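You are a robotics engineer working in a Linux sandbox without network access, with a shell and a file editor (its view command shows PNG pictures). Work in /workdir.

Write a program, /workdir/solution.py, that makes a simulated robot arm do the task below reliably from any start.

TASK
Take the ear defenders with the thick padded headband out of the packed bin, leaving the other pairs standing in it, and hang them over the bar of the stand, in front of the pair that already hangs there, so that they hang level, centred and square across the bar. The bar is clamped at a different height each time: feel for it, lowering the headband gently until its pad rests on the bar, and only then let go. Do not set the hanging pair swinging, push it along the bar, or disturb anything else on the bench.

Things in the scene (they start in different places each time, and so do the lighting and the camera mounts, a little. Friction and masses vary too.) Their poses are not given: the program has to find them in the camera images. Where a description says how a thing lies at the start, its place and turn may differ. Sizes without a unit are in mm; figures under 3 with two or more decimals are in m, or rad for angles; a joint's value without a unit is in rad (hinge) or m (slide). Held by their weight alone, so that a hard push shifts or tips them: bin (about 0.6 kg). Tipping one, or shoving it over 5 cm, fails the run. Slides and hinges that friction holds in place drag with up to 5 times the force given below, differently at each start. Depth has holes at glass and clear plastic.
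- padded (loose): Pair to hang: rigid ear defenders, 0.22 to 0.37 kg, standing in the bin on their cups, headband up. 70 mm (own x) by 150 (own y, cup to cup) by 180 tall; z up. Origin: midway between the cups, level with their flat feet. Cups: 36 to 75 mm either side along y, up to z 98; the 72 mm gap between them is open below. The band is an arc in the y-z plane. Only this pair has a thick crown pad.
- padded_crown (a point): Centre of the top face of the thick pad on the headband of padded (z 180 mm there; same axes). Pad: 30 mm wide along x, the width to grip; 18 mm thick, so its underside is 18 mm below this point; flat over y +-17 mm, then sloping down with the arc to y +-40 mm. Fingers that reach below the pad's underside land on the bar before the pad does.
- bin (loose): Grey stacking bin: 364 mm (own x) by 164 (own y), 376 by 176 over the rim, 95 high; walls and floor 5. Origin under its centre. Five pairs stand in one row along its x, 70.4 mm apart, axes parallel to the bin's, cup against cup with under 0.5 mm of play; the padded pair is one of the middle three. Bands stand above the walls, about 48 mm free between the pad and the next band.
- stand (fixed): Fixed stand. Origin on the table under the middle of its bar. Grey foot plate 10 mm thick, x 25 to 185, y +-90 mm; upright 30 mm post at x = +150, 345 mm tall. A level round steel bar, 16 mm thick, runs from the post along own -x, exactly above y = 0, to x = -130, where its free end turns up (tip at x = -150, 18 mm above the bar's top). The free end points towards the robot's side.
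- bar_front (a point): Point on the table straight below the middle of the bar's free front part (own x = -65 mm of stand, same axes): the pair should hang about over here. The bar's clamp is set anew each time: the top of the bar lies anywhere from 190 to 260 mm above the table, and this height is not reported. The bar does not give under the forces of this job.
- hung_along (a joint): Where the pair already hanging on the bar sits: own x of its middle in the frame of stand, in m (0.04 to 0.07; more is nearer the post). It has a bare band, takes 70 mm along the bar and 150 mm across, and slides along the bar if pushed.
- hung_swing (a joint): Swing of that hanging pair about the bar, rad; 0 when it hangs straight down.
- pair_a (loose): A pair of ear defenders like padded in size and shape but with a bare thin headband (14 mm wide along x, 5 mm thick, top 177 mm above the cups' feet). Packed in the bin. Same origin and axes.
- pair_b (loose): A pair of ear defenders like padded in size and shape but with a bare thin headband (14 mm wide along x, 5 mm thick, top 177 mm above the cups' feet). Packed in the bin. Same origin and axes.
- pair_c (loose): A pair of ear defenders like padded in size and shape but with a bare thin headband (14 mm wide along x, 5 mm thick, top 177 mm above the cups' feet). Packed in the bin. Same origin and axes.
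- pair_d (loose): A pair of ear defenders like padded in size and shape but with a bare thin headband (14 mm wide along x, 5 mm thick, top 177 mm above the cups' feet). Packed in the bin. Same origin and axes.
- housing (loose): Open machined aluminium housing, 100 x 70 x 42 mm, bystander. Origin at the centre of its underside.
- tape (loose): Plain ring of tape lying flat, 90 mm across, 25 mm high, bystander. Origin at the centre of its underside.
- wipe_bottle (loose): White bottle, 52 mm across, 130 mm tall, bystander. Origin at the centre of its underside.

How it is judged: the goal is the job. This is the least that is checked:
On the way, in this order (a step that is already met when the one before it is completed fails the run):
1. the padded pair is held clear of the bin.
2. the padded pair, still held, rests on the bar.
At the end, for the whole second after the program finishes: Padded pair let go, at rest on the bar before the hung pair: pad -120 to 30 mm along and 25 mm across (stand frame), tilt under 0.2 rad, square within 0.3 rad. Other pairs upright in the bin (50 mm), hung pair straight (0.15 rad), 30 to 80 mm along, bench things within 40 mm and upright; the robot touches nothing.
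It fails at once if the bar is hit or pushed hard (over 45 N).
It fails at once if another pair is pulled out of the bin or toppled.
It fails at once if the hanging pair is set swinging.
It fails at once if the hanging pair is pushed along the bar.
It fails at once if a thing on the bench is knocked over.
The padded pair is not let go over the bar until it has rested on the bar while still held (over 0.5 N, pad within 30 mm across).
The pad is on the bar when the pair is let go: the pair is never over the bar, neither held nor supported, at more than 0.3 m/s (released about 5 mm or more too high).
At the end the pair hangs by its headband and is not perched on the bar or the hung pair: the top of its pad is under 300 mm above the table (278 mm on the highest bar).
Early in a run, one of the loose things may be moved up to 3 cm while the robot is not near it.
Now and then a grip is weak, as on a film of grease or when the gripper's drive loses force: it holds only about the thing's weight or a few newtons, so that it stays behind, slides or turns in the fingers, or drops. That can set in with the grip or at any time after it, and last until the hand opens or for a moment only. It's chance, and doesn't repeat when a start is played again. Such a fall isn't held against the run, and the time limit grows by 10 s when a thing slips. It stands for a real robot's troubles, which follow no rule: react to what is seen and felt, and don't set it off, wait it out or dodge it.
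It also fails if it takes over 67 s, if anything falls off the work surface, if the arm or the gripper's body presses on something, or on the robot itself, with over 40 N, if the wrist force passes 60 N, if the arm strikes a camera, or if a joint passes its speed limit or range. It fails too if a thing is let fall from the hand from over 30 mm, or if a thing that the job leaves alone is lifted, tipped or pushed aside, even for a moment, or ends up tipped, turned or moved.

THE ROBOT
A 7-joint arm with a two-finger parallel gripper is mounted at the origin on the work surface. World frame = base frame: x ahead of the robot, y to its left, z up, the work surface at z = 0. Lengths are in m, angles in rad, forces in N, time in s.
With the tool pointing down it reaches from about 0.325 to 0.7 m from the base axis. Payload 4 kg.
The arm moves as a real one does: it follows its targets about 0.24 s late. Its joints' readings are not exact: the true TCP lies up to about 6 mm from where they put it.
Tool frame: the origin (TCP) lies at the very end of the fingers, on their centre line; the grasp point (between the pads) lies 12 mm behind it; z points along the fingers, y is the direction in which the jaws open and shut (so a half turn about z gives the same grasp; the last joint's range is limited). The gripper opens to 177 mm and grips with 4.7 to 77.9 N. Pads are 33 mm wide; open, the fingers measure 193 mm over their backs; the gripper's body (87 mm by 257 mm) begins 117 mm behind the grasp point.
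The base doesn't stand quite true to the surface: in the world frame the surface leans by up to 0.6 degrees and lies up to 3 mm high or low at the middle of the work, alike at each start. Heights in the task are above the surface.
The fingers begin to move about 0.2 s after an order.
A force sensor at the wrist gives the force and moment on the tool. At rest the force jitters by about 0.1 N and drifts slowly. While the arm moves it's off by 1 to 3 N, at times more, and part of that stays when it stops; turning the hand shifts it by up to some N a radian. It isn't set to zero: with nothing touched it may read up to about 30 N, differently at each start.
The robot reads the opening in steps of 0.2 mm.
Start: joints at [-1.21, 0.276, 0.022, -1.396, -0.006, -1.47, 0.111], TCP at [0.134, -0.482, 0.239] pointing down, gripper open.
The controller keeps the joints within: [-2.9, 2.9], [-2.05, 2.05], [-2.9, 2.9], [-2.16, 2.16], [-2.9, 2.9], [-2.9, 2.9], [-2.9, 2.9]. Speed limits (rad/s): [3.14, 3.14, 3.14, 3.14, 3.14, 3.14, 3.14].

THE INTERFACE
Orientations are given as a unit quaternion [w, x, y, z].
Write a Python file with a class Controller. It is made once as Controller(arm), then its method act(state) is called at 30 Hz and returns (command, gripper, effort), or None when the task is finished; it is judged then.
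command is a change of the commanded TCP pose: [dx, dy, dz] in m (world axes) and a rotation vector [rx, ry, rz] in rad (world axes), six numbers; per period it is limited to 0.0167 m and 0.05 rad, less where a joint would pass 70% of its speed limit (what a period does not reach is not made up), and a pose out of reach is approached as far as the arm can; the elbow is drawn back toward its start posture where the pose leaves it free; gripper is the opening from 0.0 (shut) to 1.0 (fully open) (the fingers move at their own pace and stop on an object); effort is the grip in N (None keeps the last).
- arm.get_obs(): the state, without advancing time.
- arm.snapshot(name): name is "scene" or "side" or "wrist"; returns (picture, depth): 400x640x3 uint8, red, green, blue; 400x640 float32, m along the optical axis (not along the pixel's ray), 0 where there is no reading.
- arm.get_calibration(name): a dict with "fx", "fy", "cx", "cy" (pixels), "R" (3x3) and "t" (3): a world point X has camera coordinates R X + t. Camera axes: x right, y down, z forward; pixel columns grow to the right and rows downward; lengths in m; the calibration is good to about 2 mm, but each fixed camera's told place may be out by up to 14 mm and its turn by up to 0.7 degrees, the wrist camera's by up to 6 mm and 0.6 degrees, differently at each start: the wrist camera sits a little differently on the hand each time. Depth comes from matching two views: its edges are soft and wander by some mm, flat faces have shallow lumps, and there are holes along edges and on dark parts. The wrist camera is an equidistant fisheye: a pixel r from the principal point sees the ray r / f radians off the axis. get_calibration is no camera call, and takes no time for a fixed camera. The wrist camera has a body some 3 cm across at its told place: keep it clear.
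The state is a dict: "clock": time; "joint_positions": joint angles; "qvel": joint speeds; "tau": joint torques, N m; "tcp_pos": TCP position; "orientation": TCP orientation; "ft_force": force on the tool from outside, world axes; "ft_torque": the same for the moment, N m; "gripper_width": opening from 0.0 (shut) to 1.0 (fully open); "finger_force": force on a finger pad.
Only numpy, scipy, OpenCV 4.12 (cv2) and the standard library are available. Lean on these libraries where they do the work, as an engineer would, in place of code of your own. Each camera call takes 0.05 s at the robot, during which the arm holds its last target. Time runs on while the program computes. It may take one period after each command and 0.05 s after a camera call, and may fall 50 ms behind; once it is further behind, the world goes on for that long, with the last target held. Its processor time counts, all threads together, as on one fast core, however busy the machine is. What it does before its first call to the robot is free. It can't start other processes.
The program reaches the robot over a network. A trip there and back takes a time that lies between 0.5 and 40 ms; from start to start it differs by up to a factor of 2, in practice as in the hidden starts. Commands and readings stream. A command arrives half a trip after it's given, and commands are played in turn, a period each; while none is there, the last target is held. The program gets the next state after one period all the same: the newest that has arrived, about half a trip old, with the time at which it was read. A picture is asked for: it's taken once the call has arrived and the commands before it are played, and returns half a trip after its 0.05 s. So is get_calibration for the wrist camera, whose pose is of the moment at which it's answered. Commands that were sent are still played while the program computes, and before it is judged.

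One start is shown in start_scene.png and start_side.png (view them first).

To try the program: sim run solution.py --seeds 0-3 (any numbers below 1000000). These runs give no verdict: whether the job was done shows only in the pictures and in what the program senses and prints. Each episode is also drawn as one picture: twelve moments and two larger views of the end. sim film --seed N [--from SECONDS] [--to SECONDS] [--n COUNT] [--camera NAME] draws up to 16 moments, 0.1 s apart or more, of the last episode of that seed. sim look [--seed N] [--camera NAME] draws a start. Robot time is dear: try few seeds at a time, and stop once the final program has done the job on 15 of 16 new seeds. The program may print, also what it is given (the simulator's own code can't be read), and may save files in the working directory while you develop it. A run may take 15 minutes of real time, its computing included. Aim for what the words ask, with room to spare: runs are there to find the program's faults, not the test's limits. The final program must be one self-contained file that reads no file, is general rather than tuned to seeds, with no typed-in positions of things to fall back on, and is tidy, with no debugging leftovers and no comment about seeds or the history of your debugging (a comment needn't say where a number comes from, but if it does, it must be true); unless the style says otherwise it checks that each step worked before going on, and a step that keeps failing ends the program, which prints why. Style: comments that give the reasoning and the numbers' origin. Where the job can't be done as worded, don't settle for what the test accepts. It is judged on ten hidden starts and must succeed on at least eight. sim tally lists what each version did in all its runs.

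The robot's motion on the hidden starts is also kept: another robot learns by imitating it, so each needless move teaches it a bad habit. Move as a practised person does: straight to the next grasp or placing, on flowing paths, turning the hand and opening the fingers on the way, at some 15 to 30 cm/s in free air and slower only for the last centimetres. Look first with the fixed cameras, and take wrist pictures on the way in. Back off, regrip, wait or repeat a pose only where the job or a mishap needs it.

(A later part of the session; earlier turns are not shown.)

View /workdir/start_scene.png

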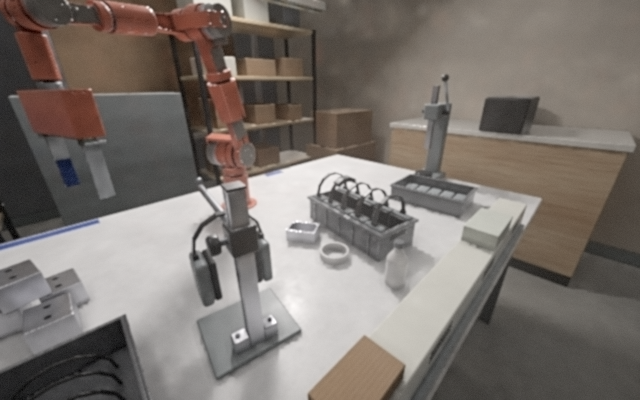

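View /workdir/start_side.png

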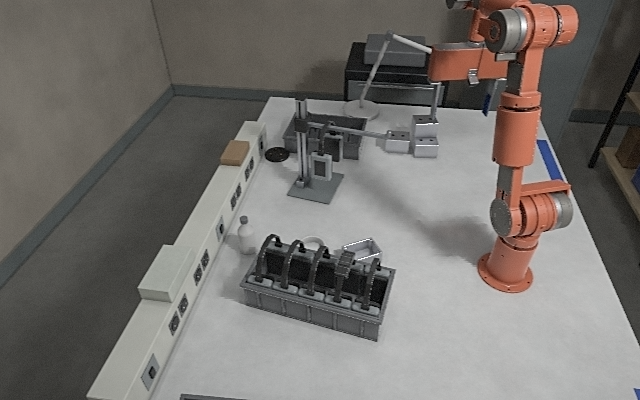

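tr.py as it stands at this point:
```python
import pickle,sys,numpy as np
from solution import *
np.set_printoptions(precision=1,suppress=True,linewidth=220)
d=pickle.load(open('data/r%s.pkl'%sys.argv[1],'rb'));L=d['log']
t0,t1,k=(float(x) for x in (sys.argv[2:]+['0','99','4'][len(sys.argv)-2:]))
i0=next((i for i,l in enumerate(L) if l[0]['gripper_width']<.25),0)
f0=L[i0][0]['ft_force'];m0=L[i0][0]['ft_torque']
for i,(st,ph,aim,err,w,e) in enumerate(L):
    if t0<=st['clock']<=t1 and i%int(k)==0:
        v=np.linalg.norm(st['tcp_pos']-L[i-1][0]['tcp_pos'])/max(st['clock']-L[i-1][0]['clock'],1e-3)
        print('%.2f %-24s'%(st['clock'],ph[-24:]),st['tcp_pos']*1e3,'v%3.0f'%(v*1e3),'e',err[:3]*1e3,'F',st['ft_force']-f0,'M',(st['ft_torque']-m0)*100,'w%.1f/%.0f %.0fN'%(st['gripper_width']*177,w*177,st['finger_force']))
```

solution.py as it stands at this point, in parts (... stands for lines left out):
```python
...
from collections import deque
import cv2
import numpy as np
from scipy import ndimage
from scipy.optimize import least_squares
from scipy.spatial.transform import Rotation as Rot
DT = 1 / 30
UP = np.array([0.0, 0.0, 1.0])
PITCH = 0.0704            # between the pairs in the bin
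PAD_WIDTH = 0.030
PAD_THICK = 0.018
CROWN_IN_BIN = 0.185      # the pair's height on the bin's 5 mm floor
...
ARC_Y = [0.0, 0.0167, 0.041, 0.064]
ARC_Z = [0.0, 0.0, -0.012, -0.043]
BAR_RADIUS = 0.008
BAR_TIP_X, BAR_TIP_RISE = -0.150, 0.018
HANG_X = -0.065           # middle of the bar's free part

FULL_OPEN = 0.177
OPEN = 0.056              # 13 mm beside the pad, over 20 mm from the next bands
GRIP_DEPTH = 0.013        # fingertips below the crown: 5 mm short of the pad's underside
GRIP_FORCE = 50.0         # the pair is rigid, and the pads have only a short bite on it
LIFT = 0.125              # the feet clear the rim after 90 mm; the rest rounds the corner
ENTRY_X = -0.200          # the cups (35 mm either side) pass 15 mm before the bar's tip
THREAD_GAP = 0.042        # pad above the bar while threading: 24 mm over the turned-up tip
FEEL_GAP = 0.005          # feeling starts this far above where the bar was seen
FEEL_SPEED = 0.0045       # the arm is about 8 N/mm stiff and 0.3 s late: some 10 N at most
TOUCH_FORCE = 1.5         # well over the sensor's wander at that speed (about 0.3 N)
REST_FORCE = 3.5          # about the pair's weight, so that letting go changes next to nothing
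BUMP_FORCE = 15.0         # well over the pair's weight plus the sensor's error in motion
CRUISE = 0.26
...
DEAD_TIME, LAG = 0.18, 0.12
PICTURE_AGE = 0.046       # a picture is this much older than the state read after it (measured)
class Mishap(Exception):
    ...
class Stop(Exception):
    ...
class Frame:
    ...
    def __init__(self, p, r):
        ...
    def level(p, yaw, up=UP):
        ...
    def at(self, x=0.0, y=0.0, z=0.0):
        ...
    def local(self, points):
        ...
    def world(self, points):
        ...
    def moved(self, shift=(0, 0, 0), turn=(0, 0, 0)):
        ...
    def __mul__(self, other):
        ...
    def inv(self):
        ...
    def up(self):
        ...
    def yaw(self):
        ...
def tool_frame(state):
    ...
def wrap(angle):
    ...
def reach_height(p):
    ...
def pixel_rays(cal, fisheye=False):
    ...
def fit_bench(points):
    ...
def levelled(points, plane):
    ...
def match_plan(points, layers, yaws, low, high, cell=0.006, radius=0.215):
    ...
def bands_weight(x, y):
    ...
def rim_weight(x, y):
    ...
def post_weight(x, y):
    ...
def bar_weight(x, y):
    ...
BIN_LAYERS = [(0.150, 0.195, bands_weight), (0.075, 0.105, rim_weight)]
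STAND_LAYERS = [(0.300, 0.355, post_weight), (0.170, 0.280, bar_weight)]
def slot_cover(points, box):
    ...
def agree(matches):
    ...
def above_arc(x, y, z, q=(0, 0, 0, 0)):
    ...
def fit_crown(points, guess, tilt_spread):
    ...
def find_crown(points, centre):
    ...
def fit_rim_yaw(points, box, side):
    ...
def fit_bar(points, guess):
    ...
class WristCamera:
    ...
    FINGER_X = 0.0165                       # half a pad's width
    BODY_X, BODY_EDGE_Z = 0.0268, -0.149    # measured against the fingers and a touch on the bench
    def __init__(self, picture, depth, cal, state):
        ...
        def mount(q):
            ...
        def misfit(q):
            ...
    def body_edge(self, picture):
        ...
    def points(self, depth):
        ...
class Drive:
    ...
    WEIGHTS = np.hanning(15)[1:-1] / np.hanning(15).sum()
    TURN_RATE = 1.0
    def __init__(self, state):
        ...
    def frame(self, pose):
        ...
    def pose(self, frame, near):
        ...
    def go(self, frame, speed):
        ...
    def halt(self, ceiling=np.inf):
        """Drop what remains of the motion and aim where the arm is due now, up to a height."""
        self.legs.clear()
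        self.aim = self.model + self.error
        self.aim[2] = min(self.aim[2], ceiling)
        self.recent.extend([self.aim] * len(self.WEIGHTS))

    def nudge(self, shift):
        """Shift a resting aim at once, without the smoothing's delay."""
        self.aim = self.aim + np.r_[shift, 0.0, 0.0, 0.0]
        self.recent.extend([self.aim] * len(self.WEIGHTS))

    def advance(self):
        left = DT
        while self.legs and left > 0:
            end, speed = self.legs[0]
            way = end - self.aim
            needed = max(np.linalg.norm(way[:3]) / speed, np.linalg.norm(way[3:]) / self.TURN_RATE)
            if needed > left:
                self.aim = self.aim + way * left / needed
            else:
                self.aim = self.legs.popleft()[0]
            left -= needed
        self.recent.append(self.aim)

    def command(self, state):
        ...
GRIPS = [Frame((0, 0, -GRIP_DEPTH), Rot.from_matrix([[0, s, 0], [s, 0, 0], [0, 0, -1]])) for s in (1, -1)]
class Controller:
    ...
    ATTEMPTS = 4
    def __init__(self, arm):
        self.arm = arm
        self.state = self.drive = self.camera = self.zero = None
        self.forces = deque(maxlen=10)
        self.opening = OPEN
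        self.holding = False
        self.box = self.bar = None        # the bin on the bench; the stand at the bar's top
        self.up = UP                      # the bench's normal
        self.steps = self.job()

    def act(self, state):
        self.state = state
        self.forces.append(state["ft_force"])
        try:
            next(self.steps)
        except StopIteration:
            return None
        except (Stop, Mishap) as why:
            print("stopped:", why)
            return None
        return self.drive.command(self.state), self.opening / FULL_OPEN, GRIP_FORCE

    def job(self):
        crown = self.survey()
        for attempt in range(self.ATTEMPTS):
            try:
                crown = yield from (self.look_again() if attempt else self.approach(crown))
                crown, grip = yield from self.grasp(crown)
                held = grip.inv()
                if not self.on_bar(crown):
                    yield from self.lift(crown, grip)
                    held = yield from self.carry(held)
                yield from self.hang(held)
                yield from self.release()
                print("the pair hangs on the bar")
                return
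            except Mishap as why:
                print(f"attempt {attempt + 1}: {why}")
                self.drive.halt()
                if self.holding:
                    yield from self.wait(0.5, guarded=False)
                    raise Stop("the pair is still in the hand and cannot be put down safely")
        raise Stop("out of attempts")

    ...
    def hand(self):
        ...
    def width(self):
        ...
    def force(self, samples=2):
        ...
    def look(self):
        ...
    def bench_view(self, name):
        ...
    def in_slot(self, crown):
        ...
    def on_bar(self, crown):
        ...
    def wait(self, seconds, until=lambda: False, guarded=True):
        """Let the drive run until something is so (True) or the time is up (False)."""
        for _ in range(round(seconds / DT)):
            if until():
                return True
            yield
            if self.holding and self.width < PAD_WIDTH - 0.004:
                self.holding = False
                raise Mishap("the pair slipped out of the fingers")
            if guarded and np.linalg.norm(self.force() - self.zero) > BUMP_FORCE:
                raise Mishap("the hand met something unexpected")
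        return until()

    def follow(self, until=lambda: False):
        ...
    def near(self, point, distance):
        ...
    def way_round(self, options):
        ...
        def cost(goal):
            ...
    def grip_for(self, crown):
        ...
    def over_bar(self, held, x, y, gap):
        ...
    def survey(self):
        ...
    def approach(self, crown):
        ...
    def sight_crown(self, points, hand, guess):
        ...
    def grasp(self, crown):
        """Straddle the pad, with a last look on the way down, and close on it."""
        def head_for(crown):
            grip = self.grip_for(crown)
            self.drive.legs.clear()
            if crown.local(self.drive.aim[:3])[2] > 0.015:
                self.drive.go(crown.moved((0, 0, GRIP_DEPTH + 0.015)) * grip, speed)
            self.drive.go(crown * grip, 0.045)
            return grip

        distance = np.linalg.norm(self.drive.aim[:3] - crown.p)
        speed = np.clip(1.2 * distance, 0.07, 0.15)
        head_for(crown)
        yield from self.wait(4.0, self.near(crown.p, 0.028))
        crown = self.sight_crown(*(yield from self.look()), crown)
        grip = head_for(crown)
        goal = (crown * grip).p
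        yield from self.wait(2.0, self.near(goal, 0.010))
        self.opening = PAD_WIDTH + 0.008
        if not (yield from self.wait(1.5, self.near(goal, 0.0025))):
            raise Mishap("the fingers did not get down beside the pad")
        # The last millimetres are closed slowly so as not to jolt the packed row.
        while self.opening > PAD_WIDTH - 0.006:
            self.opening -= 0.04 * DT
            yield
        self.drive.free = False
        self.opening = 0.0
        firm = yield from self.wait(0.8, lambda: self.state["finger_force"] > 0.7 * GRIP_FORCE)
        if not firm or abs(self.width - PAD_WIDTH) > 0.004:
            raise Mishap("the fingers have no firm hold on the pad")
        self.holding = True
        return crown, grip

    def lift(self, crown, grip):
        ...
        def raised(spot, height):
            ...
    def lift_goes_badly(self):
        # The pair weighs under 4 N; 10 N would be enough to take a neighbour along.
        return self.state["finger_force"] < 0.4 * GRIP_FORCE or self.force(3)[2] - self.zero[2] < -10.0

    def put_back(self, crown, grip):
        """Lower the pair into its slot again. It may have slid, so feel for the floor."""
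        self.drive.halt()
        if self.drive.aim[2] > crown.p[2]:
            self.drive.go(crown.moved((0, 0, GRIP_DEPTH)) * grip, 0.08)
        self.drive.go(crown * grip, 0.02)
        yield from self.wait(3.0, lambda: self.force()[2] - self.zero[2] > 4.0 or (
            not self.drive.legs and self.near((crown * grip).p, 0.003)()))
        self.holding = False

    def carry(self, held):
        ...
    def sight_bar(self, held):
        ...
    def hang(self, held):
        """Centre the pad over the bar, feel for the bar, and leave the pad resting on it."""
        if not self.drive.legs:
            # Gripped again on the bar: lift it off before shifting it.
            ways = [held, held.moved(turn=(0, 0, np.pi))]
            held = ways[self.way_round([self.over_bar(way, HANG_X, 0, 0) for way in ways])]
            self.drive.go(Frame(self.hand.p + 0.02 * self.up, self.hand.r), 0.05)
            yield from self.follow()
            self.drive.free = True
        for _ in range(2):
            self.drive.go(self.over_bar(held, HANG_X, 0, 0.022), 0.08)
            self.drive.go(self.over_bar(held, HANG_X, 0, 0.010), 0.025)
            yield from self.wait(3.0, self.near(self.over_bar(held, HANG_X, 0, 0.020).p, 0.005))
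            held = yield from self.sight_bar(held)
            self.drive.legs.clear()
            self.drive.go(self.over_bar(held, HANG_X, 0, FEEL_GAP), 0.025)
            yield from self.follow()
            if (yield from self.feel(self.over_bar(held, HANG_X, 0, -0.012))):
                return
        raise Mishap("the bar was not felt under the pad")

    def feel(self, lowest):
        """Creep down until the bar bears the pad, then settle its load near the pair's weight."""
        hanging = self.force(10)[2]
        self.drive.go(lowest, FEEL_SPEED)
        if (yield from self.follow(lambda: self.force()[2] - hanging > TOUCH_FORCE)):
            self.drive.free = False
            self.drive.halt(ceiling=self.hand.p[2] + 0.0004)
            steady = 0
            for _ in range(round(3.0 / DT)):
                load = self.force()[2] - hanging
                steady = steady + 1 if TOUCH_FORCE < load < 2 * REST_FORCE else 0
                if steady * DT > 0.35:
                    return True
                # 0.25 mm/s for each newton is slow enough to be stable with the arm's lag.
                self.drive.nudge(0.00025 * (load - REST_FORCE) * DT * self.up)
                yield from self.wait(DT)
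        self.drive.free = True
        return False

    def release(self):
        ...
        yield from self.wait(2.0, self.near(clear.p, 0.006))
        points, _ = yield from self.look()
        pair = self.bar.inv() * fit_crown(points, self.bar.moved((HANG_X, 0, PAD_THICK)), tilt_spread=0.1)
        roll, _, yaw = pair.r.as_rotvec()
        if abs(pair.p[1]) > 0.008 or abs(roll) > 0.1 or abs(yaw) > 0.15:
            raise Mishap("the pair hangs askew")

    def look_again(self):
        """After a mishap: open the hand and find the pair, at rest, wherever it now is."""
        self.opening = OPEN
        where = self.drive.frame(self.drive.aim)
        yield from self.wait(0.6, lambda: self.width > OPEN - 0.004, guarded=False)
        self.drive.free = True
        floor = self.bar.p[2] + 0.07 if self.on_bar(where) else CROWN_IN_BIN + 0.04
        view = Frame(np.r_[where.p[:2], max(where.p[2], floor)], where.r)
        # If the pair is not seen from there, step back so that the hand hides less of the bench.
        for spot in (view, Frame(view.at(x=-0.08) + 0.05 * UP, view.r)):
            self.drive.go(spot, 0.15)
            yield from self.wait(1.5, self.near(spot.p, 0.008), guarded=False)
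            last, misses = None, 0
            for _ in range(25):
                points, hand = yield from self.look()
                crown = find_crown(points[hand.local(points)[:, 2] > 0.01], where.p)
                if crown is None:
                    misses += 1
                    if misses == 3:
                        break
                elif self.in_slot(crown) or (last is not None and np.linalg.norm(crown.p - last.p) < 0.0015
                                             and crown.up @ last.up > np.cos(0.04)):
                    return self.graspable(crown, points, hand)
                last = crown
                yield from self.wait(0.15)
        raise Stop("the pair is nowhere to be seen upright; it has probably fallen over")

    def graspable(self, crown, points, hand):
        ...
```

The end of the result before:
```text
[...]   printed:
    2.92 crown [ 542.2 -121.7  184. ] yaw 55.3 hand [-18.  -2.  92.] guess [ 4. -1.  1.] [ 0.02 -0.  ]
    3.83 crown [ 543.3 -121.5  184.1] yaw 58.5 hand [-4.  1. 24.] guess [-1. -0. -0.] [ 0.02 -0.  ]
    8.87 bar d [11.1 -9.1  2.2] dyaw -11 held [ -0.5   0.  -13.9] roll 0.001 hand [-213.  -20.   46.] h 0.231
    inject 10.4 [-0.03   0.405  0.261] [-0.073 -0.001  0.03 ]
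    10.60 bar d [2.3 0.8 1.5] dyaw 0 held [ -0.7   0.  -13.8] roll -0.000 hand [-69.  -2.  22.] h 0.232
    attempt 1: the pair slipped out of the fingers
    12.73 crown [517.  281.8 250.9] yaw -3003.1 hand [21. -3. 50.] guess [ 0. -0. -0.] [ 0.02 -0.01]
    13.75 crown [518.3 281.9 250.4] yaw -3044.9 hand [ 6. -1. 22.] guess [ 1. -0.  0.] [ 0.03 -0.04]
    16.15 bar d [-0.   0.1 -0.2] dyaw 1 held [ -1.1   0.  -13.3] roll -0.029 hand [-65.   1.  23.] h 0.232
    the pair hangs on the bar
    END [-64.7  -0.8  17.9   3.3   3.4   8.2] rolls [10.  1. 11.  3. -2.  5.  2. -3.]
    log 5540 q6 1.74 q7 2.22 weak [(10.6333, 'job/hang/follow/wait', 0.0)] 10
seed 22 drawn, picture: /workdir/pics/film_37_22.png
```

```bash
cd /workdir; sim film --seed 21 --from 9.3 --to 17 --n 16 --camera side; python3 tr.py 3978 9.4 17 5; python3 tr.py 5540 10.3 19 5
```

View /workdir/pics/film_36_21.png

```text
picture: /workdir/pics/part_0_21.png
9.54 job/carry/follow/wait    [519.  130.1 292.6] v251 e [-2.1 -0.9  2.6] F [ 1.5  1.1 -2.5] M [1.3 0.6 0.2] w29.7/0 50N
9.71 job/carry/follow/wait    [483.8 106.8 285.6] v258 e [-2.1 -0.9  2.6] F [ 1.4  0.5 -2.8] M [ 1.4  2.7 -0.5] w29.7/0 50N
9.88 job/carry/follow/wait    [447.8  84.5 278.2] v257 e [-2.  -0.9  2.6] F [ 1.2  0.8 -3.9] M [ 0.4  3.1 -0.9] w29.7/0 50N
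10.04 job/carry/follow/wait    [412.3  60.9 271.4] v260 e [-2.  -0.9  2.6] F [ 1.1  0.5 -0.6] M [ 0.3  2.3 -1.3] w35.6/0 0N
10.21 job/look_again/wait      [376.7  37.4 263.9] v258 e [-2.  -0.9  2.6] F [ 0.7 -0.   0.2] M [0.5 4.3 0.1] w16.0/56 0N
10.38 job/look_again/wait      [353.2  16.5 259.5] v 79 e [-1.9 -0.9  2.7] F [-1.2 -6.6  0.1] M [-74.6  16.2   0.6] w0.6/56 0N
10.54 job/look_again/wait      [372.   31.3 260.7] v189 e [-1.9 -1.   2.7] F [ 1.  -0.2  0.3] M [ 0.9  0.5 -1.1] w20.6/56 0N
10.71 job/look_again/wait      [383.2  43.5 262.6] v 43 e [-1.9 -1.   2.7] F [1.  0.4 0.3] M [ 1.6 -1.7 -1.2] w51.5/56 0N
11.02 job/look_again/wait      [387.   46.2 263.5] v  5 e [-1.9 -1.   2.7] F [0.1 0.6 0.1] M [ 1.   1.1 -0.3] w56.0/56 0N
11.26 job/look_again/wait      [387.3  46.7 263.5] v  3 e [-1.9 -1.   2.6] F [0.3 0.6 0.2] M [1.5 1.1 1.1] w56.0/56 0N
11.58 job/look_again/wait      [387.3  46.2 263.5] v  1 e [-1.9 -1.   2.6] F [0.6 0.8 0.1] M [1.8 1.3 0.3] w56.0/56 0N
11.75 job/look_again/wait      [387.4  46.9 264.2] v 14 e [-1.9 -1.   2.6] F [ 0.5  0.5 -0.3] M [-1.1  2.1  0.4] w56.0/56 0N
11.92 job/look_again/wait      [388.6  51.6 269.1] v 62 e [-1.9 -1.1  2.6] F [ 0.4  0.2 -0.8] M [ 0.3  2.  -0.5] w56.0/56 0N
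12.08 job/look_again/wait      [390.2  67.9 279.1] v153 e [-2.  -1.1  2.6] F [0.4 0.5 0.2] M [-1.   0.3  0.5] w56.0/56 0N
12.25 job/look_again/wait      [393.7  92.8 291.2] v174 e [-2.  -1.1  2.6] F [0.6 0.5 0.1] M [-0.1  1.4  0.9] w56.0/56 0N
12.42 job/look_again/wait      [397.3 112.  302.8] v107 e [-2.  -1.1  2.6] F [0.7 0.8 0.3] M [4.7 1.9 0.8] w56.0/56 0N
12.58 job/look_again/wait      [398.6 121.4 309.7] v 46 e [-2.  -1.1  2.5] F [0.7 0.5 0.6] M [ 6.4  0.7 -1.9] w56.0/56 0N
12.93 job/grasp/wait           [399.  125.6 312.8] v  6 e [-2.  -1.1  2.5] F [0.2 0.4 0.2] M [1.6 1.  1.8] w56.0/56 0N
13.26 job/grasp/wait           [399.1 125.5 313. ] v  2 e [-2.  -1.1  2.5] F [0.1 0.2 0.1] M [1.2 0.4 0.7] w56.0/56 0N
13.43 job/grasp/wait           [399.8 125.4 310. ] v 37 e [-2.  -1.1  2.5] F [0.2 0.6 0.3] M [ 1.7  4.6 -0.1] w56.0/56 0N
13.59 job/grasp/wait           [403.2 125.  297.6] v104 e [-2.  -1.1  2.5] F [ 0.3 -0.2  0.8] M [ 4.3  3.7 -0.6] w56.0/56 0N
13.76 job/grasp/wait           [408.5 127.1 277.2] v135 e [-2.  -1.1  2.5] F [ 0.5 -0.2  0. ] M [14.3 -1.9 -0.3] w56.0/56 0N
13.93 job/grasp/wait           [413.9 129.8 254.6] v143 e [-2.  -1.1  2.5] F [0.7 0.3 0.4] M [22.7 -5.9  1.3] w56.0/56 0N
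14.09 job/grasp/wait           [419.  133.2 231.8] v137 e [-2.  -1.1  2.5] F [ 1.   0.2 -0.1] M [32.7 -9.7  0.3] w56.0/56 0N
14.33 job/grasp/wait           [422.3 134.7 208.8] v 71 e [-2.  -1.1  2.5] F [ 0.3  0.2 -0.5] M [39.8 -8.  -1.6] w56.0/56 0N
14.50 job/grasp/wait           [422.8 133.  200.2] v 54 e [-2.  -1.1  2.5] F [0.9 0.8 0.2] M [ 40.1 -11.6   1.1] w56.0/56 0N
14.67 job/grasp/wait           [421.8 130.3 192.4] v 46 e [-1.9 -1.1  2.6] F [-0.   0.3 -0.2] M [ 40.6 -11.2   1.8] w56.0/38 0N
14.83 job/grasp/wait           [421.7 127.8 187.1] v 26 e [-1.9 -1.1  2.6] F [0.1 0.4 0.1] M [ 40.7 -11.5   1.3] w56.0/38 0N
15.00 job/grasp                [421.4 127.3 184.7] v 10 e [-1.9 -1.2  2.6] F [ 0.4  0.2 -0.1] M [39.9 -9.6  0.5] w43.1/33 0N
15.17 job/grasp                [421.1 127.3 183.9] v  3 e [-1.9 -1.2  2.6] F [ 0.2  0.4 -0.1] M [ 39.9 -11.6   2.4] w37.2/26 0N
15.33 job/grasp/wait           [421.  127.4 183.6] v  1 e [-1.9 -1.2  2.6] F [ 0.4  0.4 -0.2] M [ 38.8 -11.7   1.9] w30.9/0 0N
15.50 job/lift/follow/wait     [421.  127.3 183.6] v  1 e [-1.9 -1.2  2.6] F [0.9 0.4 1.1] M [ 37.1 -18.3   3.3] w29.7/0 50N
15.67 job/lift/follow/wait     [420.9 127.3 183.5] v  1 e [-1.9 -1.2  2.6] F [1.7 0.9 1.8] M [ 41.8 -36.8   8.6] w29.7/0 50N
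15.83 job/lift/follow/wait     [420.5 127.4 183.8] v 11 e [-1.9 -1.2  2.6] F [ 1.  -0.  -2.6] M [ 66.5 -29.4   2.3] w29.7/0 50N
16.00 job/lift/follow/wait     [420.2 128.1 187.5] v 35 e [-1.9 -1.2  2.6] F [ 0.7  0.3 -3.8] M [ 69.  -28.8   0. ] w29.7/0 50N
16.17 job/carry/follow/wait    [421.7 130.  201. ] v104 e [-1.9 -1.2  2.6] F [ 1.4  1.3 -2.9] M [ 64.8 -35.    3.5] w29.7/0 50N
16.33 job/carry/follow/wait    [422.3 130.4 218. ] v107 e [-1.9 -1.2  2.6] F [ 1.2  0.6 -3.5] M [ 41.3 -16.8   0.9] w29.7/0 50N
16.50 job/carry/follow/wait    [418.  124.1 234.1] v121 e [-1.9 -1.2  2.6] F [ 0.6  0.5 -2.3] M [ 29.6 -16.2   0.4] w29.7/0 50N
16.67 job/carry/follow/wait    [402.  103.2 243.3] v201 e [-1.9 -1.2  2.6] F [ 1.4  0.7 -2.3] M [12.8 -4.4 -2.8] w29.7/0 50N
16.83 job/carry/follow/wait    [378.5  73.1 247.5] v244 e [-1.9 -1.2  2.6] F [ 0.3  1.  -2.3] M [ 3.2 -1.4  0.8] w29.7/0 50N
17.00 job/carry/follow/wait    [353.3  41.9 249.7] v238 e [-1.9 -1.2  2.6] F [ 0.7  1.2 -2.4] M [4.6 5.4 1.2] w29.7/0 50N
10.33 job/hang/wait            [485.6 279.1 264.9] v 73 e [-2.  -0.9  2.7] F [-0.2 -1.  -2.9] M [-7.2  1.1 -1.7] w29.7/0 50N
10.50 sight_bar/sight_bar/look [493.3 280.  258.3] v 47 e [-2.  -0.9  2.6] F [ 0.4  0.4 -3.4] M [ 0.4 -3.5  0.4] w29.7/0 50N
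10.73 job/hang/feel/wait       [499.4 279.7 254.2] v 23 e [-2.  -0.9  2.7] F [ 0.4 -0.2  0.5] M [-3.1 -1.7 -1.2] w30.0/0 0N
10.90 job/hang/feel/wait       [498.5 280.  250.8] v  7 e [-2.  -0.9  2.7] F [-0.4 -0.4  0.4] M [-3.  -0.7 -3.1] w31.6/0 0N
11.07 job/look_again/wait      [497.2 280.2 250.7] v 11 e [-2.  -0.9  2.7] F [-0.1  0.1  0.2] M [-3.2  1.1 -0.7] w4.0/56 0N
11.23 job/look_again/wait      [495.9 279.9 250.1] v 27 e [-2.  -0.9  2.7] F [-0.7  0.4  1.8] M [15.6 18.1 -1.6] w4.8/56 1N
11.40 job/look_again/wait      [495.1 279.3 250. ] v  6 e [-2.  -0.9  2.7] F [-2.3 -0.8  4.1] M [-11.8  50.1   0.1] w35.1/56 2N
11.57 job/look_again/wait      [495.5 279.5 250.1] v  7 e [-2.1 -1.   2.7] F [-1.4 -0.4  5.5] M [-4.3 29.3 -0.8] w55.1/56 3N
11.73 job/look_again/wait      [495.8 279.6 250.1] v  3 e [-2.2 -1.1  2.7] F [-1.9 -0.9  3.6] M [-17.2  41.3  -1.5] w56.0/56 2N
11.90 job/look_again/wait      [498.1 281.3 254.2] v 62 e [-2.2 -1.2  2.7] F [ 0.6  0.1 -0.2] M [ 4.2 -9.5 -2.7] w56.0/56 0N
12.07 job/look_again/wait      [498.1 280.5 270.7] v116 e [-2.1 -1.2  2.7] F [-0.  -0.7 -0.1] M [-5.6  0.5 -2.1] w56.0/56 0N
12.23 job/look_again/wait      [498.  281.2 288.5] v 92 e [-2.1 -1.2  2.7] F [-0.3 -0.2  0.3] M [-4.2  1.3 -2.6] w56.0/56 0N
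12.54 job/look_again/wait      [497.3 280.7 300.3] v 21 e [-2.1 -1.2  2.7] F [-0.4 -0.5  0.1] M [-2.9  2.3 -3.9] w56.0/56 0N
12.85 job/grasp/wait           [496.9 281.3 301.5] v  4 e [-2.1 -1.2  2.6] F [-0.2 -0.2 -0.1] M [-1.6 -0.5 -2.3] w56.0/56 0N
13.02 job/grasp/wait           [496.8 281.4 301.5] v  3 e [-2.1 -1.1  2.6] F [-0.2 -0.2 -0.2] M [-3.2  1.8 -2.9] w56.0/56 0N
13.18 job/grasp/wait           [497.9 280.4 300.5] v 17 e [-2.1 -1.1  2.6] F [-0.4 -0.   0. ] M [-2.6  3.5 -2.1] w56.0/56 0N
13.35 job/grasp/wait           [501.6 281.7 294.1] v 61 e [-2.2 -1.1  2.6] F [-0.3  0.1  0. ] M [-3.9  1.2 -2. ] w56.0/56 0N
13.52 job/grasp/wait           [506.9 281.5 284.2] v 69 e [-2.2 -1.1  2.6] F [-0.1 -0.5  0.1] M [-4.2 -0.3 -1.7] w56.0/56 0N
13.68 job/grasp/wait           [512.3 281.3 274.1] v 66 e [-2.2 -1.1  2.6] F [0.2 0.1 0.1] M [-3.5  1.2 -1.7] w56.0/56 0N
13.92 job/grasp/wait           [516.3 281.3 261.8] v 48 e [-2.2 -1.1  2.6] F [ 0.3 -0.1  0.1] M [-4.5 -0.6 -1. ] w56.0/56 0N
14.08 job/grasp/wait           [516.9 281.7 253.9] v 47 e [-2.2 -1.1  2.6] F [-0.1 -0.2 -0.4] M [-4.7  1.1 -2.1] w56.0/56 0N
14.25 job/grasp/wait           [517.4 281.9 246.4] v 43 e [-2.2 -1.1  2.6] F [-0.3  0.2  0.2] M [-7.  -2.1 -1.2] w56.0/38 0N
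14.42 job/grasp/wait           [517.8 281.9 240.7] v 27 e [-2.2 -1.1  2.6] F [-0.2 -0.3 -0.3] M [-7.9 -0.7 -2.6] w56.0/38 0N
14.58 job/grasp                [517.9 282.  238.2] v  9 e [-2.2 -1.2  2.5] F [ 0.1 -0.1  0.1] M [-7.2 -2.3 -1.9] w42.3/33 0N
14.75 job/grasp                [518.  282.2 237.4] v  2 e [-2.1 -1.2  2.5] F [-0.3 -0.3 -0. ] M [-8.2 -0.4 -1.7] w36.8/26 0N
14.92 job/grasp/wait           [518.  282.1 237.2] v  1 e [-2.1 -1.2  2.5] F [-0.2 -0.5 -0.1] M [-8.5 -1.  -3. ] w30.5/0 0N
15.08 job/hang/follow/wait     [517.9 282.1 237.2] v  0 e [-2.1 -1.2  2.5] F [-0.5 -0.1  0.3] M [-2.4  7.5 -2.5] w29.7/0 50N
15.25 job/hang/follow/wait     [517.9 282.1 237.2] v  0 e [-2.1 -1.2  2.5] F [-0.1 -0.   0.3] M [ 1.4  3.6 -2. ] w29.7/0 50N
15.42 job/hang/wait            [517.5 281.7 238.4] v 26 e [-2.2 -1.2  2.4] F [-0.3 -0.7 -3.7] M [-13.7  -2.8  -2.5] w29.7/0 50N
15.58 job/hang/wait            [517.5 281.3 245.7] v 46 e [-2.2 -1.3  2.4] F [-0.3 -0.3 -2.8] M [-14.3  -7.7  -2.1] w29.7/0 50N
15.75 job/hang/wait            [516.4 280.4 250.4] v 26 e [-2.2 -1.3  2.3] F [ 0.2 -0.1 -3.7] M [-9.1 -6.3 -1.4] w29.7/0 50N
15.92 job/hang/wait            [510.7 281.9 257.2] v 69 e [-2.1 -1.4  2.2] F [ 0.2 -0.1 -2.7] M [-3.2 -2.9 -2.1] w29.7/0 50N
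16.08 job/hang/follow/wait     [501.3 285.1 257.4] v 38 e [-2.1 -1.3  2.2] F [-0.2  0.2 -2.8] M [-7.8  0.4 -1. ] w29.7/0 50N
16.32 job/hang/follow/wait     [499.1 283.2 253. ] v 21 e [-2.2 -1.2  2.2] F [ 0.1 -0.2 -3.2] M [-1.5 -0.8 -1.7] w29.7/0 50N
16.48 ob/hang/feel/follow/wait [499.6 282.2 249.5] v 20 e [-2.2 -1.2  2.2] F [-0.1 -0.5 -3. ] M [-13.1  -6.6  -2.5] w29.7/0 50N
16.65 ob/hang/feel/follow/wait [499.  282.9 246.1] v 19 e [-2.2 -1.2  2.2] F [-0.2 -0.1 -3.1] M [-5.3  0.1 -3. ] w29.7/0 50N
16.82 ob/hang/feel/follow/wait [499.2 282.1 243.6] v 12 e [-2.2 -1.2  2.3] F [-0.3  0.2 -3.2] M [-8.5 -0.5 -0.8] w29.7/0 50N
16.98 ob/hang/feel/follow/wait [499.4 281.9 242.2] v  7 e [-2.2 -1.2  2.3] F [-0.5 -0.2 -3.3] M [-8.6 -0.1 -1.5] w29.7/0 50N
17.15 ob/hang/feel/follow/wait [499.4 281.9 241.2] v  5 e [-2.2 -1.2  2.3] F [-0.4 -0.2 -3.1] M [-10.4   1.   -3.1] w29.7/0 50N
17.32 ob/hang/feel/follow/wait [499.5 281.8 240.4] v  4 e [-2.2 -1.3  2.3] F [-0.2 -0.2 -3.2] M [-10.7  -1.2  -1.3] w29.7/0 50N
17.48 ob/hang/feel/follow/wait [499.6 281.5 239.8] v  4 e [-2.2 -1.3  2.3] F [-0.1 -0.1 -3.4] M [-9.7 -0.2 -1.4] w29.7/0 50N
17.65 ob/hang/feel/follow/wait [499.7 281.3 239.1] v  4 e [-2.2 -1.3  2.3] F [-0.  -0.1 -3.2] M [-11.6  -0.8  -1.4] w29.7/0 50N
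17.82 ob/hang/feel/follow/wait [499.7 281.3 238.5] v  5 e [-2.1 -1.4  2.3] F [-0.1 -0.1 -3. ] M [-11.8  -1.   -1.7] w29.7/0 50N
17.98 ob/hang/feel/follow/wait [499.4 281.8 237.8] v  5 e [-2.1 -1.4  2.3] F [-0.3  0.1 -3.2] M [-10.6  -1.4  -1.8] w29.7/0 50N
18.15 job/hang/feel/wait       [499.3 281.9 237.4] v  1 e [-2.1 -1.4  2.4] F [-0.6 -0.3 -0.3] M [-15.7  15.1  -1.1] w29.7/0 50N
18.32 job/hang/feel/wait       [499.3 281.9 237.4] v  0 e [-2.1 -1.4  2.4] F [-0.9 -0.6  2.3] M [-24.   25.7   0.8] w29.7/0 50N
18.48 job/release              [499.3 281.9 237.4] v  0 e [-2.1 -1.4  2.4] F [-0.5 -0.6  2.1] M [-21.8  16.   -0.2] w29.7/32 50N
18.65 job/release              [499.3 281.9 237.4] v  0 e [-2.1 -1.4  2.4] F [-0.1 -0.6  1.9] M [-21.4   7.   -0.3] w29.7/42 50N
18.82 job/release              [499.1 282.4 237.4] v  4 e [-2.1 -1.4  2.4] F [ 0.  -0.2  0.3] M [-7.6  0.6 -0.5] w35.3/52 0N
18.98 job/release/wait         [499.  282.3 236.9] v  4 e [-2.1 -1.4  2.4] F [-0.  -0.2 -0. ] M [-7.7 -0.7 -2. ] w45.2/56 0N
```

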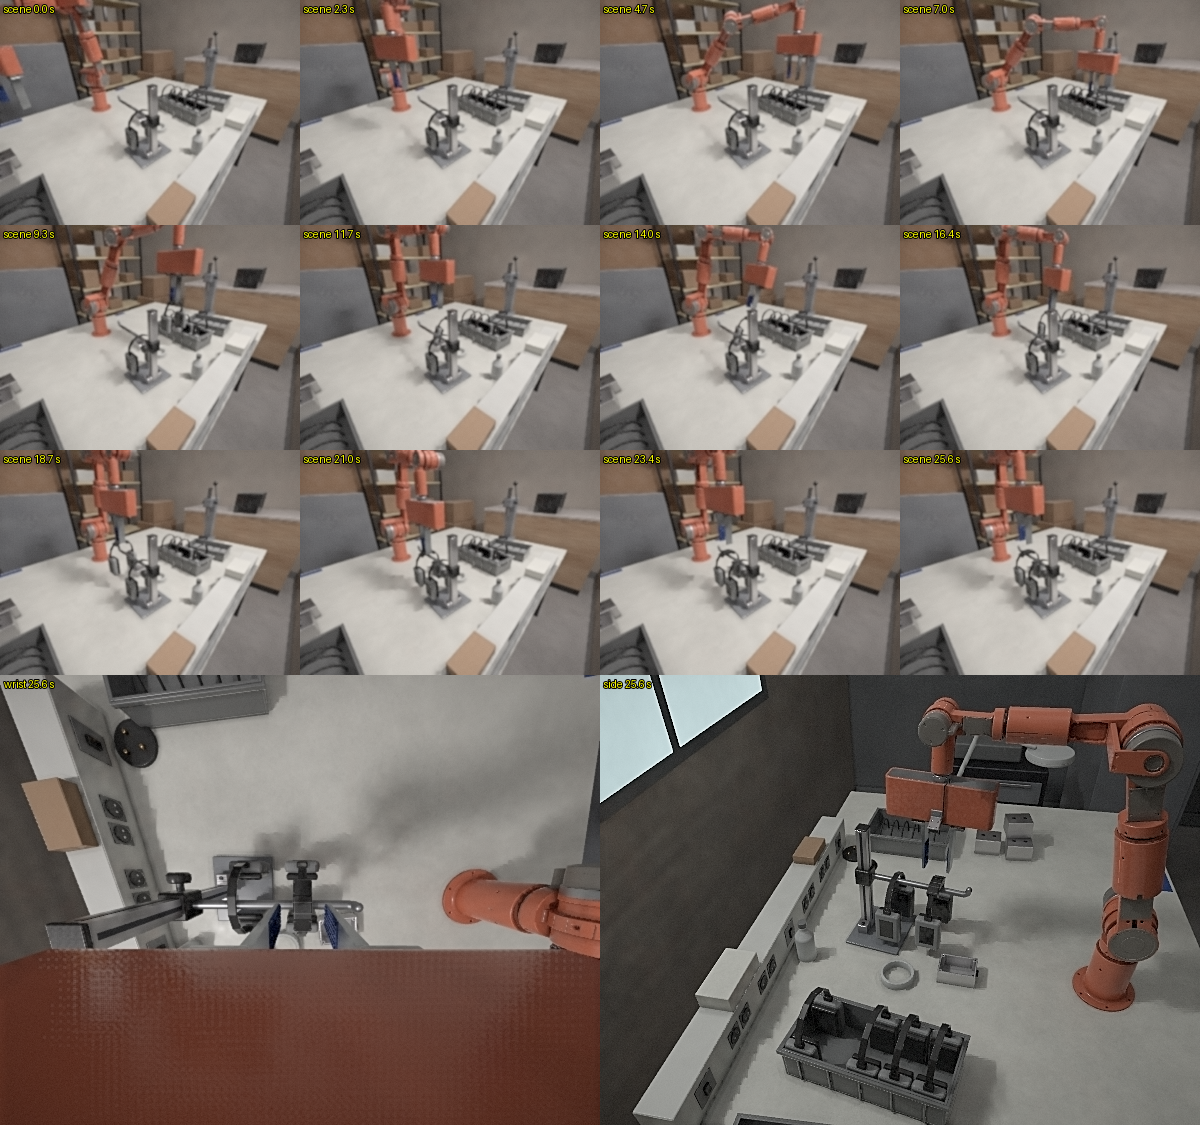

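```bash
cd /workdir; python3 - <<'E'
s=open('solution.py').read()
def rep(a,b):
    global s
    assert s.count(a)==1,a
    s=s.replace(a,b)
rep('''        self.holding = False
        self.box =''','''        self.holding = False
        self.faltered = False             # the grip's force has dropped since this was cleared
        self.box =''')
rep('''    def act(self, state):
        self.state = state
''','''    def act(self, state):
        if self.holding and state["finger_force"] < WEAK_GRIP <= self.squeeze:
            self.faltered = True
        self.state, self.squeeze = state, state["finger_force"]
''')
rep("        self.opening = OPEN\n        self.holding","        self.opening, self.squeeze = OPEN, 0.0\n        self.holding")
rep("LIFT = 0.125","WEAK_GRIP = 0.7 * GRIP_FORCE\nLIFT = 0.125")
rep('''["finger_force"] > 0.7 * GRIP_FORCE)''','''["finger_force"] > WEAK_GRIP)''')
rep('''        self.holding = True
''','''        self.holding, self.faltered = True, False
''')
rep('''return self.state["finger_force"] < 0.4 * GRIP_FORCE or self''','''return self.faltered or self''')
rep('''                self.drive.halt()
                if self.holding:
                    yield from self.wait(0.5, guarded=False)
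''','''                if self.holding:
                    self.drive.halt()
                    yield from self.wait(0.5, guarded=False)
''')
rep('''                raise Mishap("the hand met something unexpected")''','''                self.drive.halt()
                raise Mishap("the hand met something unexpected")''')
rep('''    def nudge(self, shift):''','''    def divert(self, frame):
        """Drop what remains of the motion and swing smoothly round to a frame close by."""
        self.legs.clear()
        self.go(frame, np.inf)

    def nudge(self, shift):''')
a=s.index("        for _ in range(2):\n            self.drive.go(self.over_bar(held, HANG_X, 0, 0.022)");b=s.index("        self.drive.go(lowest, FEEL_SPEED)")
s=s[:a]+'''        self.faltered = False
        self.drive.go(self.over_bar(held, HANG_X, 0, 0.022), 0.08)
        self.drive.go(self.over_bar(held, HANG_X, 0, 0.010), 0.025)
        over = self.near(self.over_bar(held, HANG_X, 0, 0.020).p, 0.005)
        yield from self.wait(3.0, lambda: over() or self.faltered and self.on_bar(self.hand))
        in_air = np.median(self.forces, axis=0)[2]
        for _ in range(4):
            if self.faltered:
                # The pair may have slid down towards the bar: stop and see before going on.
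                self.drive.halt()
                yield from self.wait(0.4)
                self.faltered = False
            held = yield from self.sight_bar(held)
            self.drive.legs.clear()
            if self.force(4)[2] - in_air < TOUCH_FORCE:
                x, _, gap = self.bar.local((self.hand * held).p) - [0, 0, PAD_THICK]
                if abs(x - HANG_X) > 0.01:
                    self.drive.go(self.over_bar(held, HANG_X, 0, max(gap, 0.015)), 0.08)
                self.drive.go(self.over_bar(held, HANG_X, 0, FEEL_GAP), 0.025)
                if (yield from self.follow(lambda: self.faltered)):
                    continue
            # The fresher reading is the better zero, unless the bar has the weight already.
            hanging = self.force(10)[2]
            if (yield from self.feel(self.over_bar(held, HANG_X, 0, -0.008),
                                     hanging if hanging - in_air < TOUCH_FORCE else in_air)):
                return
        raise Mishap("the bar was not felt under the pad")

    def feel(self, lowest, hanging):
        """Creep down until the bar bears the pad, then settle its load near the pair's weight."""
'''+s[b:]
a=s.index("    def look_again");b=s.index("            last, misses = None, 0")
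s=s[:a]+'''    def look_again(self):
        """After a mishap: open the hand and find the pair, at rest, wherever it now is."""
        where = self.hand
        self.drive.free = True
        if self.width > PAD_WIDTH - 0.004:
            # The pair may still be between the fingers: let go before rising.
            self.drive.halt()
            self.opening = OPEN
            yield from self.wait(0.8, lambda: self.width > PAD_WIDTH + 0.012, guarded=False)
        over_bar = self.on_bar(where)
        over_slot = np.all(np.abs(self.box.local(where.p)[:2]) < [0.11, 0.02])
        floor = self.bar.p[2] + 0.07 if over_bar else self.box.p[2] + CROWN_IN_BIN + 0.04
        above = Frame(np.r_[where.p[:2], max(where.p[2], floor)], where.r)
        # From further back the hand hides less of the bench.
        back = Frame(above.at(x=-0.06) + 0.05 * UP, above.r)
        for spot in (above, back) if over_bar or over_slot else (back, above):
            self.drive.divert(spot)
            # Shut fingers open only once they are clear of the pad, which they would push along.
            yield from self.wait(1.0, self.near(spot.p, 0.02), guarded=False)
            self.opening = OPEN
            yield from self.wait(1.5, lambda: self.near(spot.p, 0.008)() and self.width > OPEN - 0.004, guarded=False)
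'''+s[b:]
rep('''            needed = max(np.linalg.norm(way[:3]) / speed,''','''            needed = max(np.linalg.norm(way[:3]) / speed,''')
rep('''        self.go(frame, np.inf)''','''        self.go(frame, 2 * CRUISE)''')
open('solution.py','w').write(s)
E
cat > mk.sh <<'E'
cat solution.py dev_tail.py inj_tail.py > inj.py; echo "WHEN='$1'" >> inj.py; [ -n "$3" ] && sed -i "s/s.n<6/s.n<$3/" inj.py; sim run inj.py --seeds $2 | grep -v -e '^[0-9] run'
E
sh mk.sh 'abs(c[1])<0.01 and c[0]>-0.075' 22;  sh mk.sh 'abs(c[1])<0.01 and c[0]>-0.075 and c[2]<0.018' 23; sh mk.sh 'abs(c[1])<0.13' 24; sh mk.sh 'b[2]>0.27' 25
```

```text
seed 22: ran (22.23 s, 0.62 s of it while the program computed)
  peaks (forces smoothed over 0.04 s; joint_speed as a share of its limit): {'wrist_N': 4.4, 'joint_speed': 0.22}
  printed:
    2.93 crown [ 541.9 -121.5  184. ] yaw 56.7 hand [-18.  -2.  92.] guess [ 4. -1.  1.] [ 0.02 -0.  ]
    3.83 crown [ 543.4 -121.5  184. ] yaw 57.0 hand [-4.  1. 24.] guess [-2.  0.  0.] [ 0.02 -0.  ]
    8.86 bar d [11.3 -9.3  2.2] dyaw -9 held [ -0.1   0.  -14. ] roll 0.008 hand [-213.  -19.   46.] h 0.231
    inject 10.3917 [-0.03   0.405  0.261] [-0.073 -0.001  0.03 ]
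    10.62 bar d [2.9 1.2 1.5] dyaw -3 held [ -0.5   0.  -13.8] roll 0.001 hand [-68.  -3.  22.] h 0.232
    attempt 1: the pair slipped out of the fingers
    13.24 crown [498.3 279.1 251. ] yaw -3025.4 hand [ 1. -3. 51.] guess [-0.  0.  0.] [ 0.02 -0.04]
    14.14 crown [498.6 279.5 251.1] yaw -3011.5 hand [ 1. -1. 25.] guess [ 0.  0. -0.] [ 0.01 -0.04]
    16.21 bar d [-1.8 -0.2 -0.1] dyaw 3 held [ -1.    0.  -12.2] roll -0.030 hand [-64.  -2.  24.] h 0.232
    the pair hangs on the bar
    END [-65.   -1.3  17.9   7.2  -0.   -9.7] rolls [ 3. 11.  9.  6. 13.  5.  3.  9.]
    log 7756 q6 1.74 q7 2.22 weak [(10.6583, 'job/hang/wait', 0.0)] 9
seed 22 drawn, picture: /workdir/pics/film_38_22.png
seed 23: ran (16.17 s, 0.14 s of it while the program computed)
  peaks (forces smoothed over 0.04 s; joint_speed as a share of its limit): {'wrist_N': 4.23, 'joint_speed': 0.25}
  printed:
    3.92 crown [611.6 126.9 183.5] yaw -160.9 hand [-10.  -4.  93.] guess [ 3.  3. -1.] [0.02 0.  ]
    4.86 crown [612.9 128.  183.9] yaw -157.7 hand [-2.  3. 21.] guess [-1. -1. -0.] [0.02 0.  ]
    10.09 bar d [10.2 -6.1 -3.7] dyaw 23 held [ -0.    0.  -14.3] roll 0.006 hand [-213.   34.   52.] h 0.244
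    11.82 bar d [2.  0.2 1.4] dyaw 2 held [ -0.5   0.  -14.2] roll 0.001 hand [-67.  -1.  23.] h 0.246
    inject 12.025 [ 0.012 -0.449  0.263] [-0.066 -0.001  0.017]
    the pair hangs on the bar
    END [-66.1  -0.5  18.2  11.9   0.1  -9.4] rolls [18.  9.  7. 16.  9. 13. 10. 13.]
    log 9150 q6 1.80 q7 2.13 weak [(12.2583, 'job/hang/feel/follow/wait', 0.0)] 7
seed 23 drawn, picture: /workdir/pics/film_39_23.png
seed 24: ran (21.92 s, 0.17 s of it while the program computed)
  peaks (forces smoothed over 0.04 s; joint_speed as a share of its limit): {'wrist_N': 6.61, 'joint_speed': 0.23}
  printed:
    2.77 crown [ 576.3 -270.6  182.3] yaw -1.5 hand [-10.  -1.  95.] guess [0. 4. 0.] [ 0.01 -0.  ]
    3.72 crown [ 576.3 -270.4  182.3] yaw -3.9 hand [ 0.  1. 24.] guess [-0. -0.  0.] [ 0.01 -0.  ]
    inject 8.55 [-0.159  0.34   0.299] [-0.14  -0.128  0.049]
    attempt 1: the pair slipped out of the fingers
    10.50 crown [302.  196.3 182.8] yaw 3020.6 hand [  0.  -9. 167.] guess [0. 0. 0.] [0.02 0.  ]
    12.07 crown [301.4 196.4 181.4] yaw 3025.4 hand [-1. -0. 20.] guess [-1.  0.  1.] [0.01 0.  ]
    14.52 bar d [11.9 -1.6  6.1] dyaw -35 held [ -0.5   0.  -14.3] roll 0.002 hand [-212.  -13.   -1.] h 0.256
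    16.27 bar d [ 2.3  0.2 -1.7] dyaw 2 held [ -0.7   0.  -14.2] roll -0.002 hand [-67.  -1.  27.] h 0.254
    the pair hangs on the bar
    END [-64.6  -0.6  18.2   1.4   0.3  14.4] rolls [-2. -1.  3.  1. -1.  5.  2.  5.]
    log 10455 q6 1.81 q7 2.43 weak [(8.7833, 'job/carry/follow/wait', 8.671753406524658)] 8
seed 24 drawn, picture: /workdir/pics/film_40_24.png
seed 25: ran (24.75 s, 0.49 s of it while the program computed)
  peaks (forces smoothed over 0.04 s; joint_speed as a share of its limit): {'wrist_N': 5.45, 'joint_speed': 0.26}
  printed:
    3.83 crown [621.6  98.7 184.5] yaw -55.0 hand [-17.  -1.  93.] guess [ 2. -3. -0.] [0.01 0.  ]
    4.73 crown [621.9  99.9 184.2] yaw -56.8 hand [-3.  3. 24.] guess [-0. -1.  0.] [0.01 0.  ]
    inject 7.4 [0.068 0.004 0.273] [0.143 0.434 0.072]
    attempt 1: the pair slipped out of the fingers
    9.99 crown [624.  147.1 209. ] yaw 3075.4 hand [  0.  74. 123.] guess [ 0. -1. -0.] [0.04 0.26]
    11.47 crown [624.4 149.  209.4] yaw 3058.4 hand [-0.  6. 19.] guess [ 0.  2. -1.] [0.03 0.28]
    16.90 bar d [15.6  4.6 -2.4] dyaw 7 held [  0.5   0.  -13.7] roll 0.005 hand [-216.   21.   50.] h 0.200
    18.67 bar d [ 1.6 -1.2  0.2] dyaw 0 held [  0.6   0.  -13.6] roll 0.008 hand [-67.   1.  25.] h 0.200
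    the pair hangs on the bar
    END [-65.2  10.   17.5 -63.1   2.4   7.1] rolls [   5. -121. -228. -227. -139.    5.  104.   96.]
    log 11888 q6 2.03 q7 2.12 weak [(7.6333, 'job/carry/follow/wait', 0.0)] 8
seed 25 drawn, picture: /workdir/pics/film_41_25.png
```

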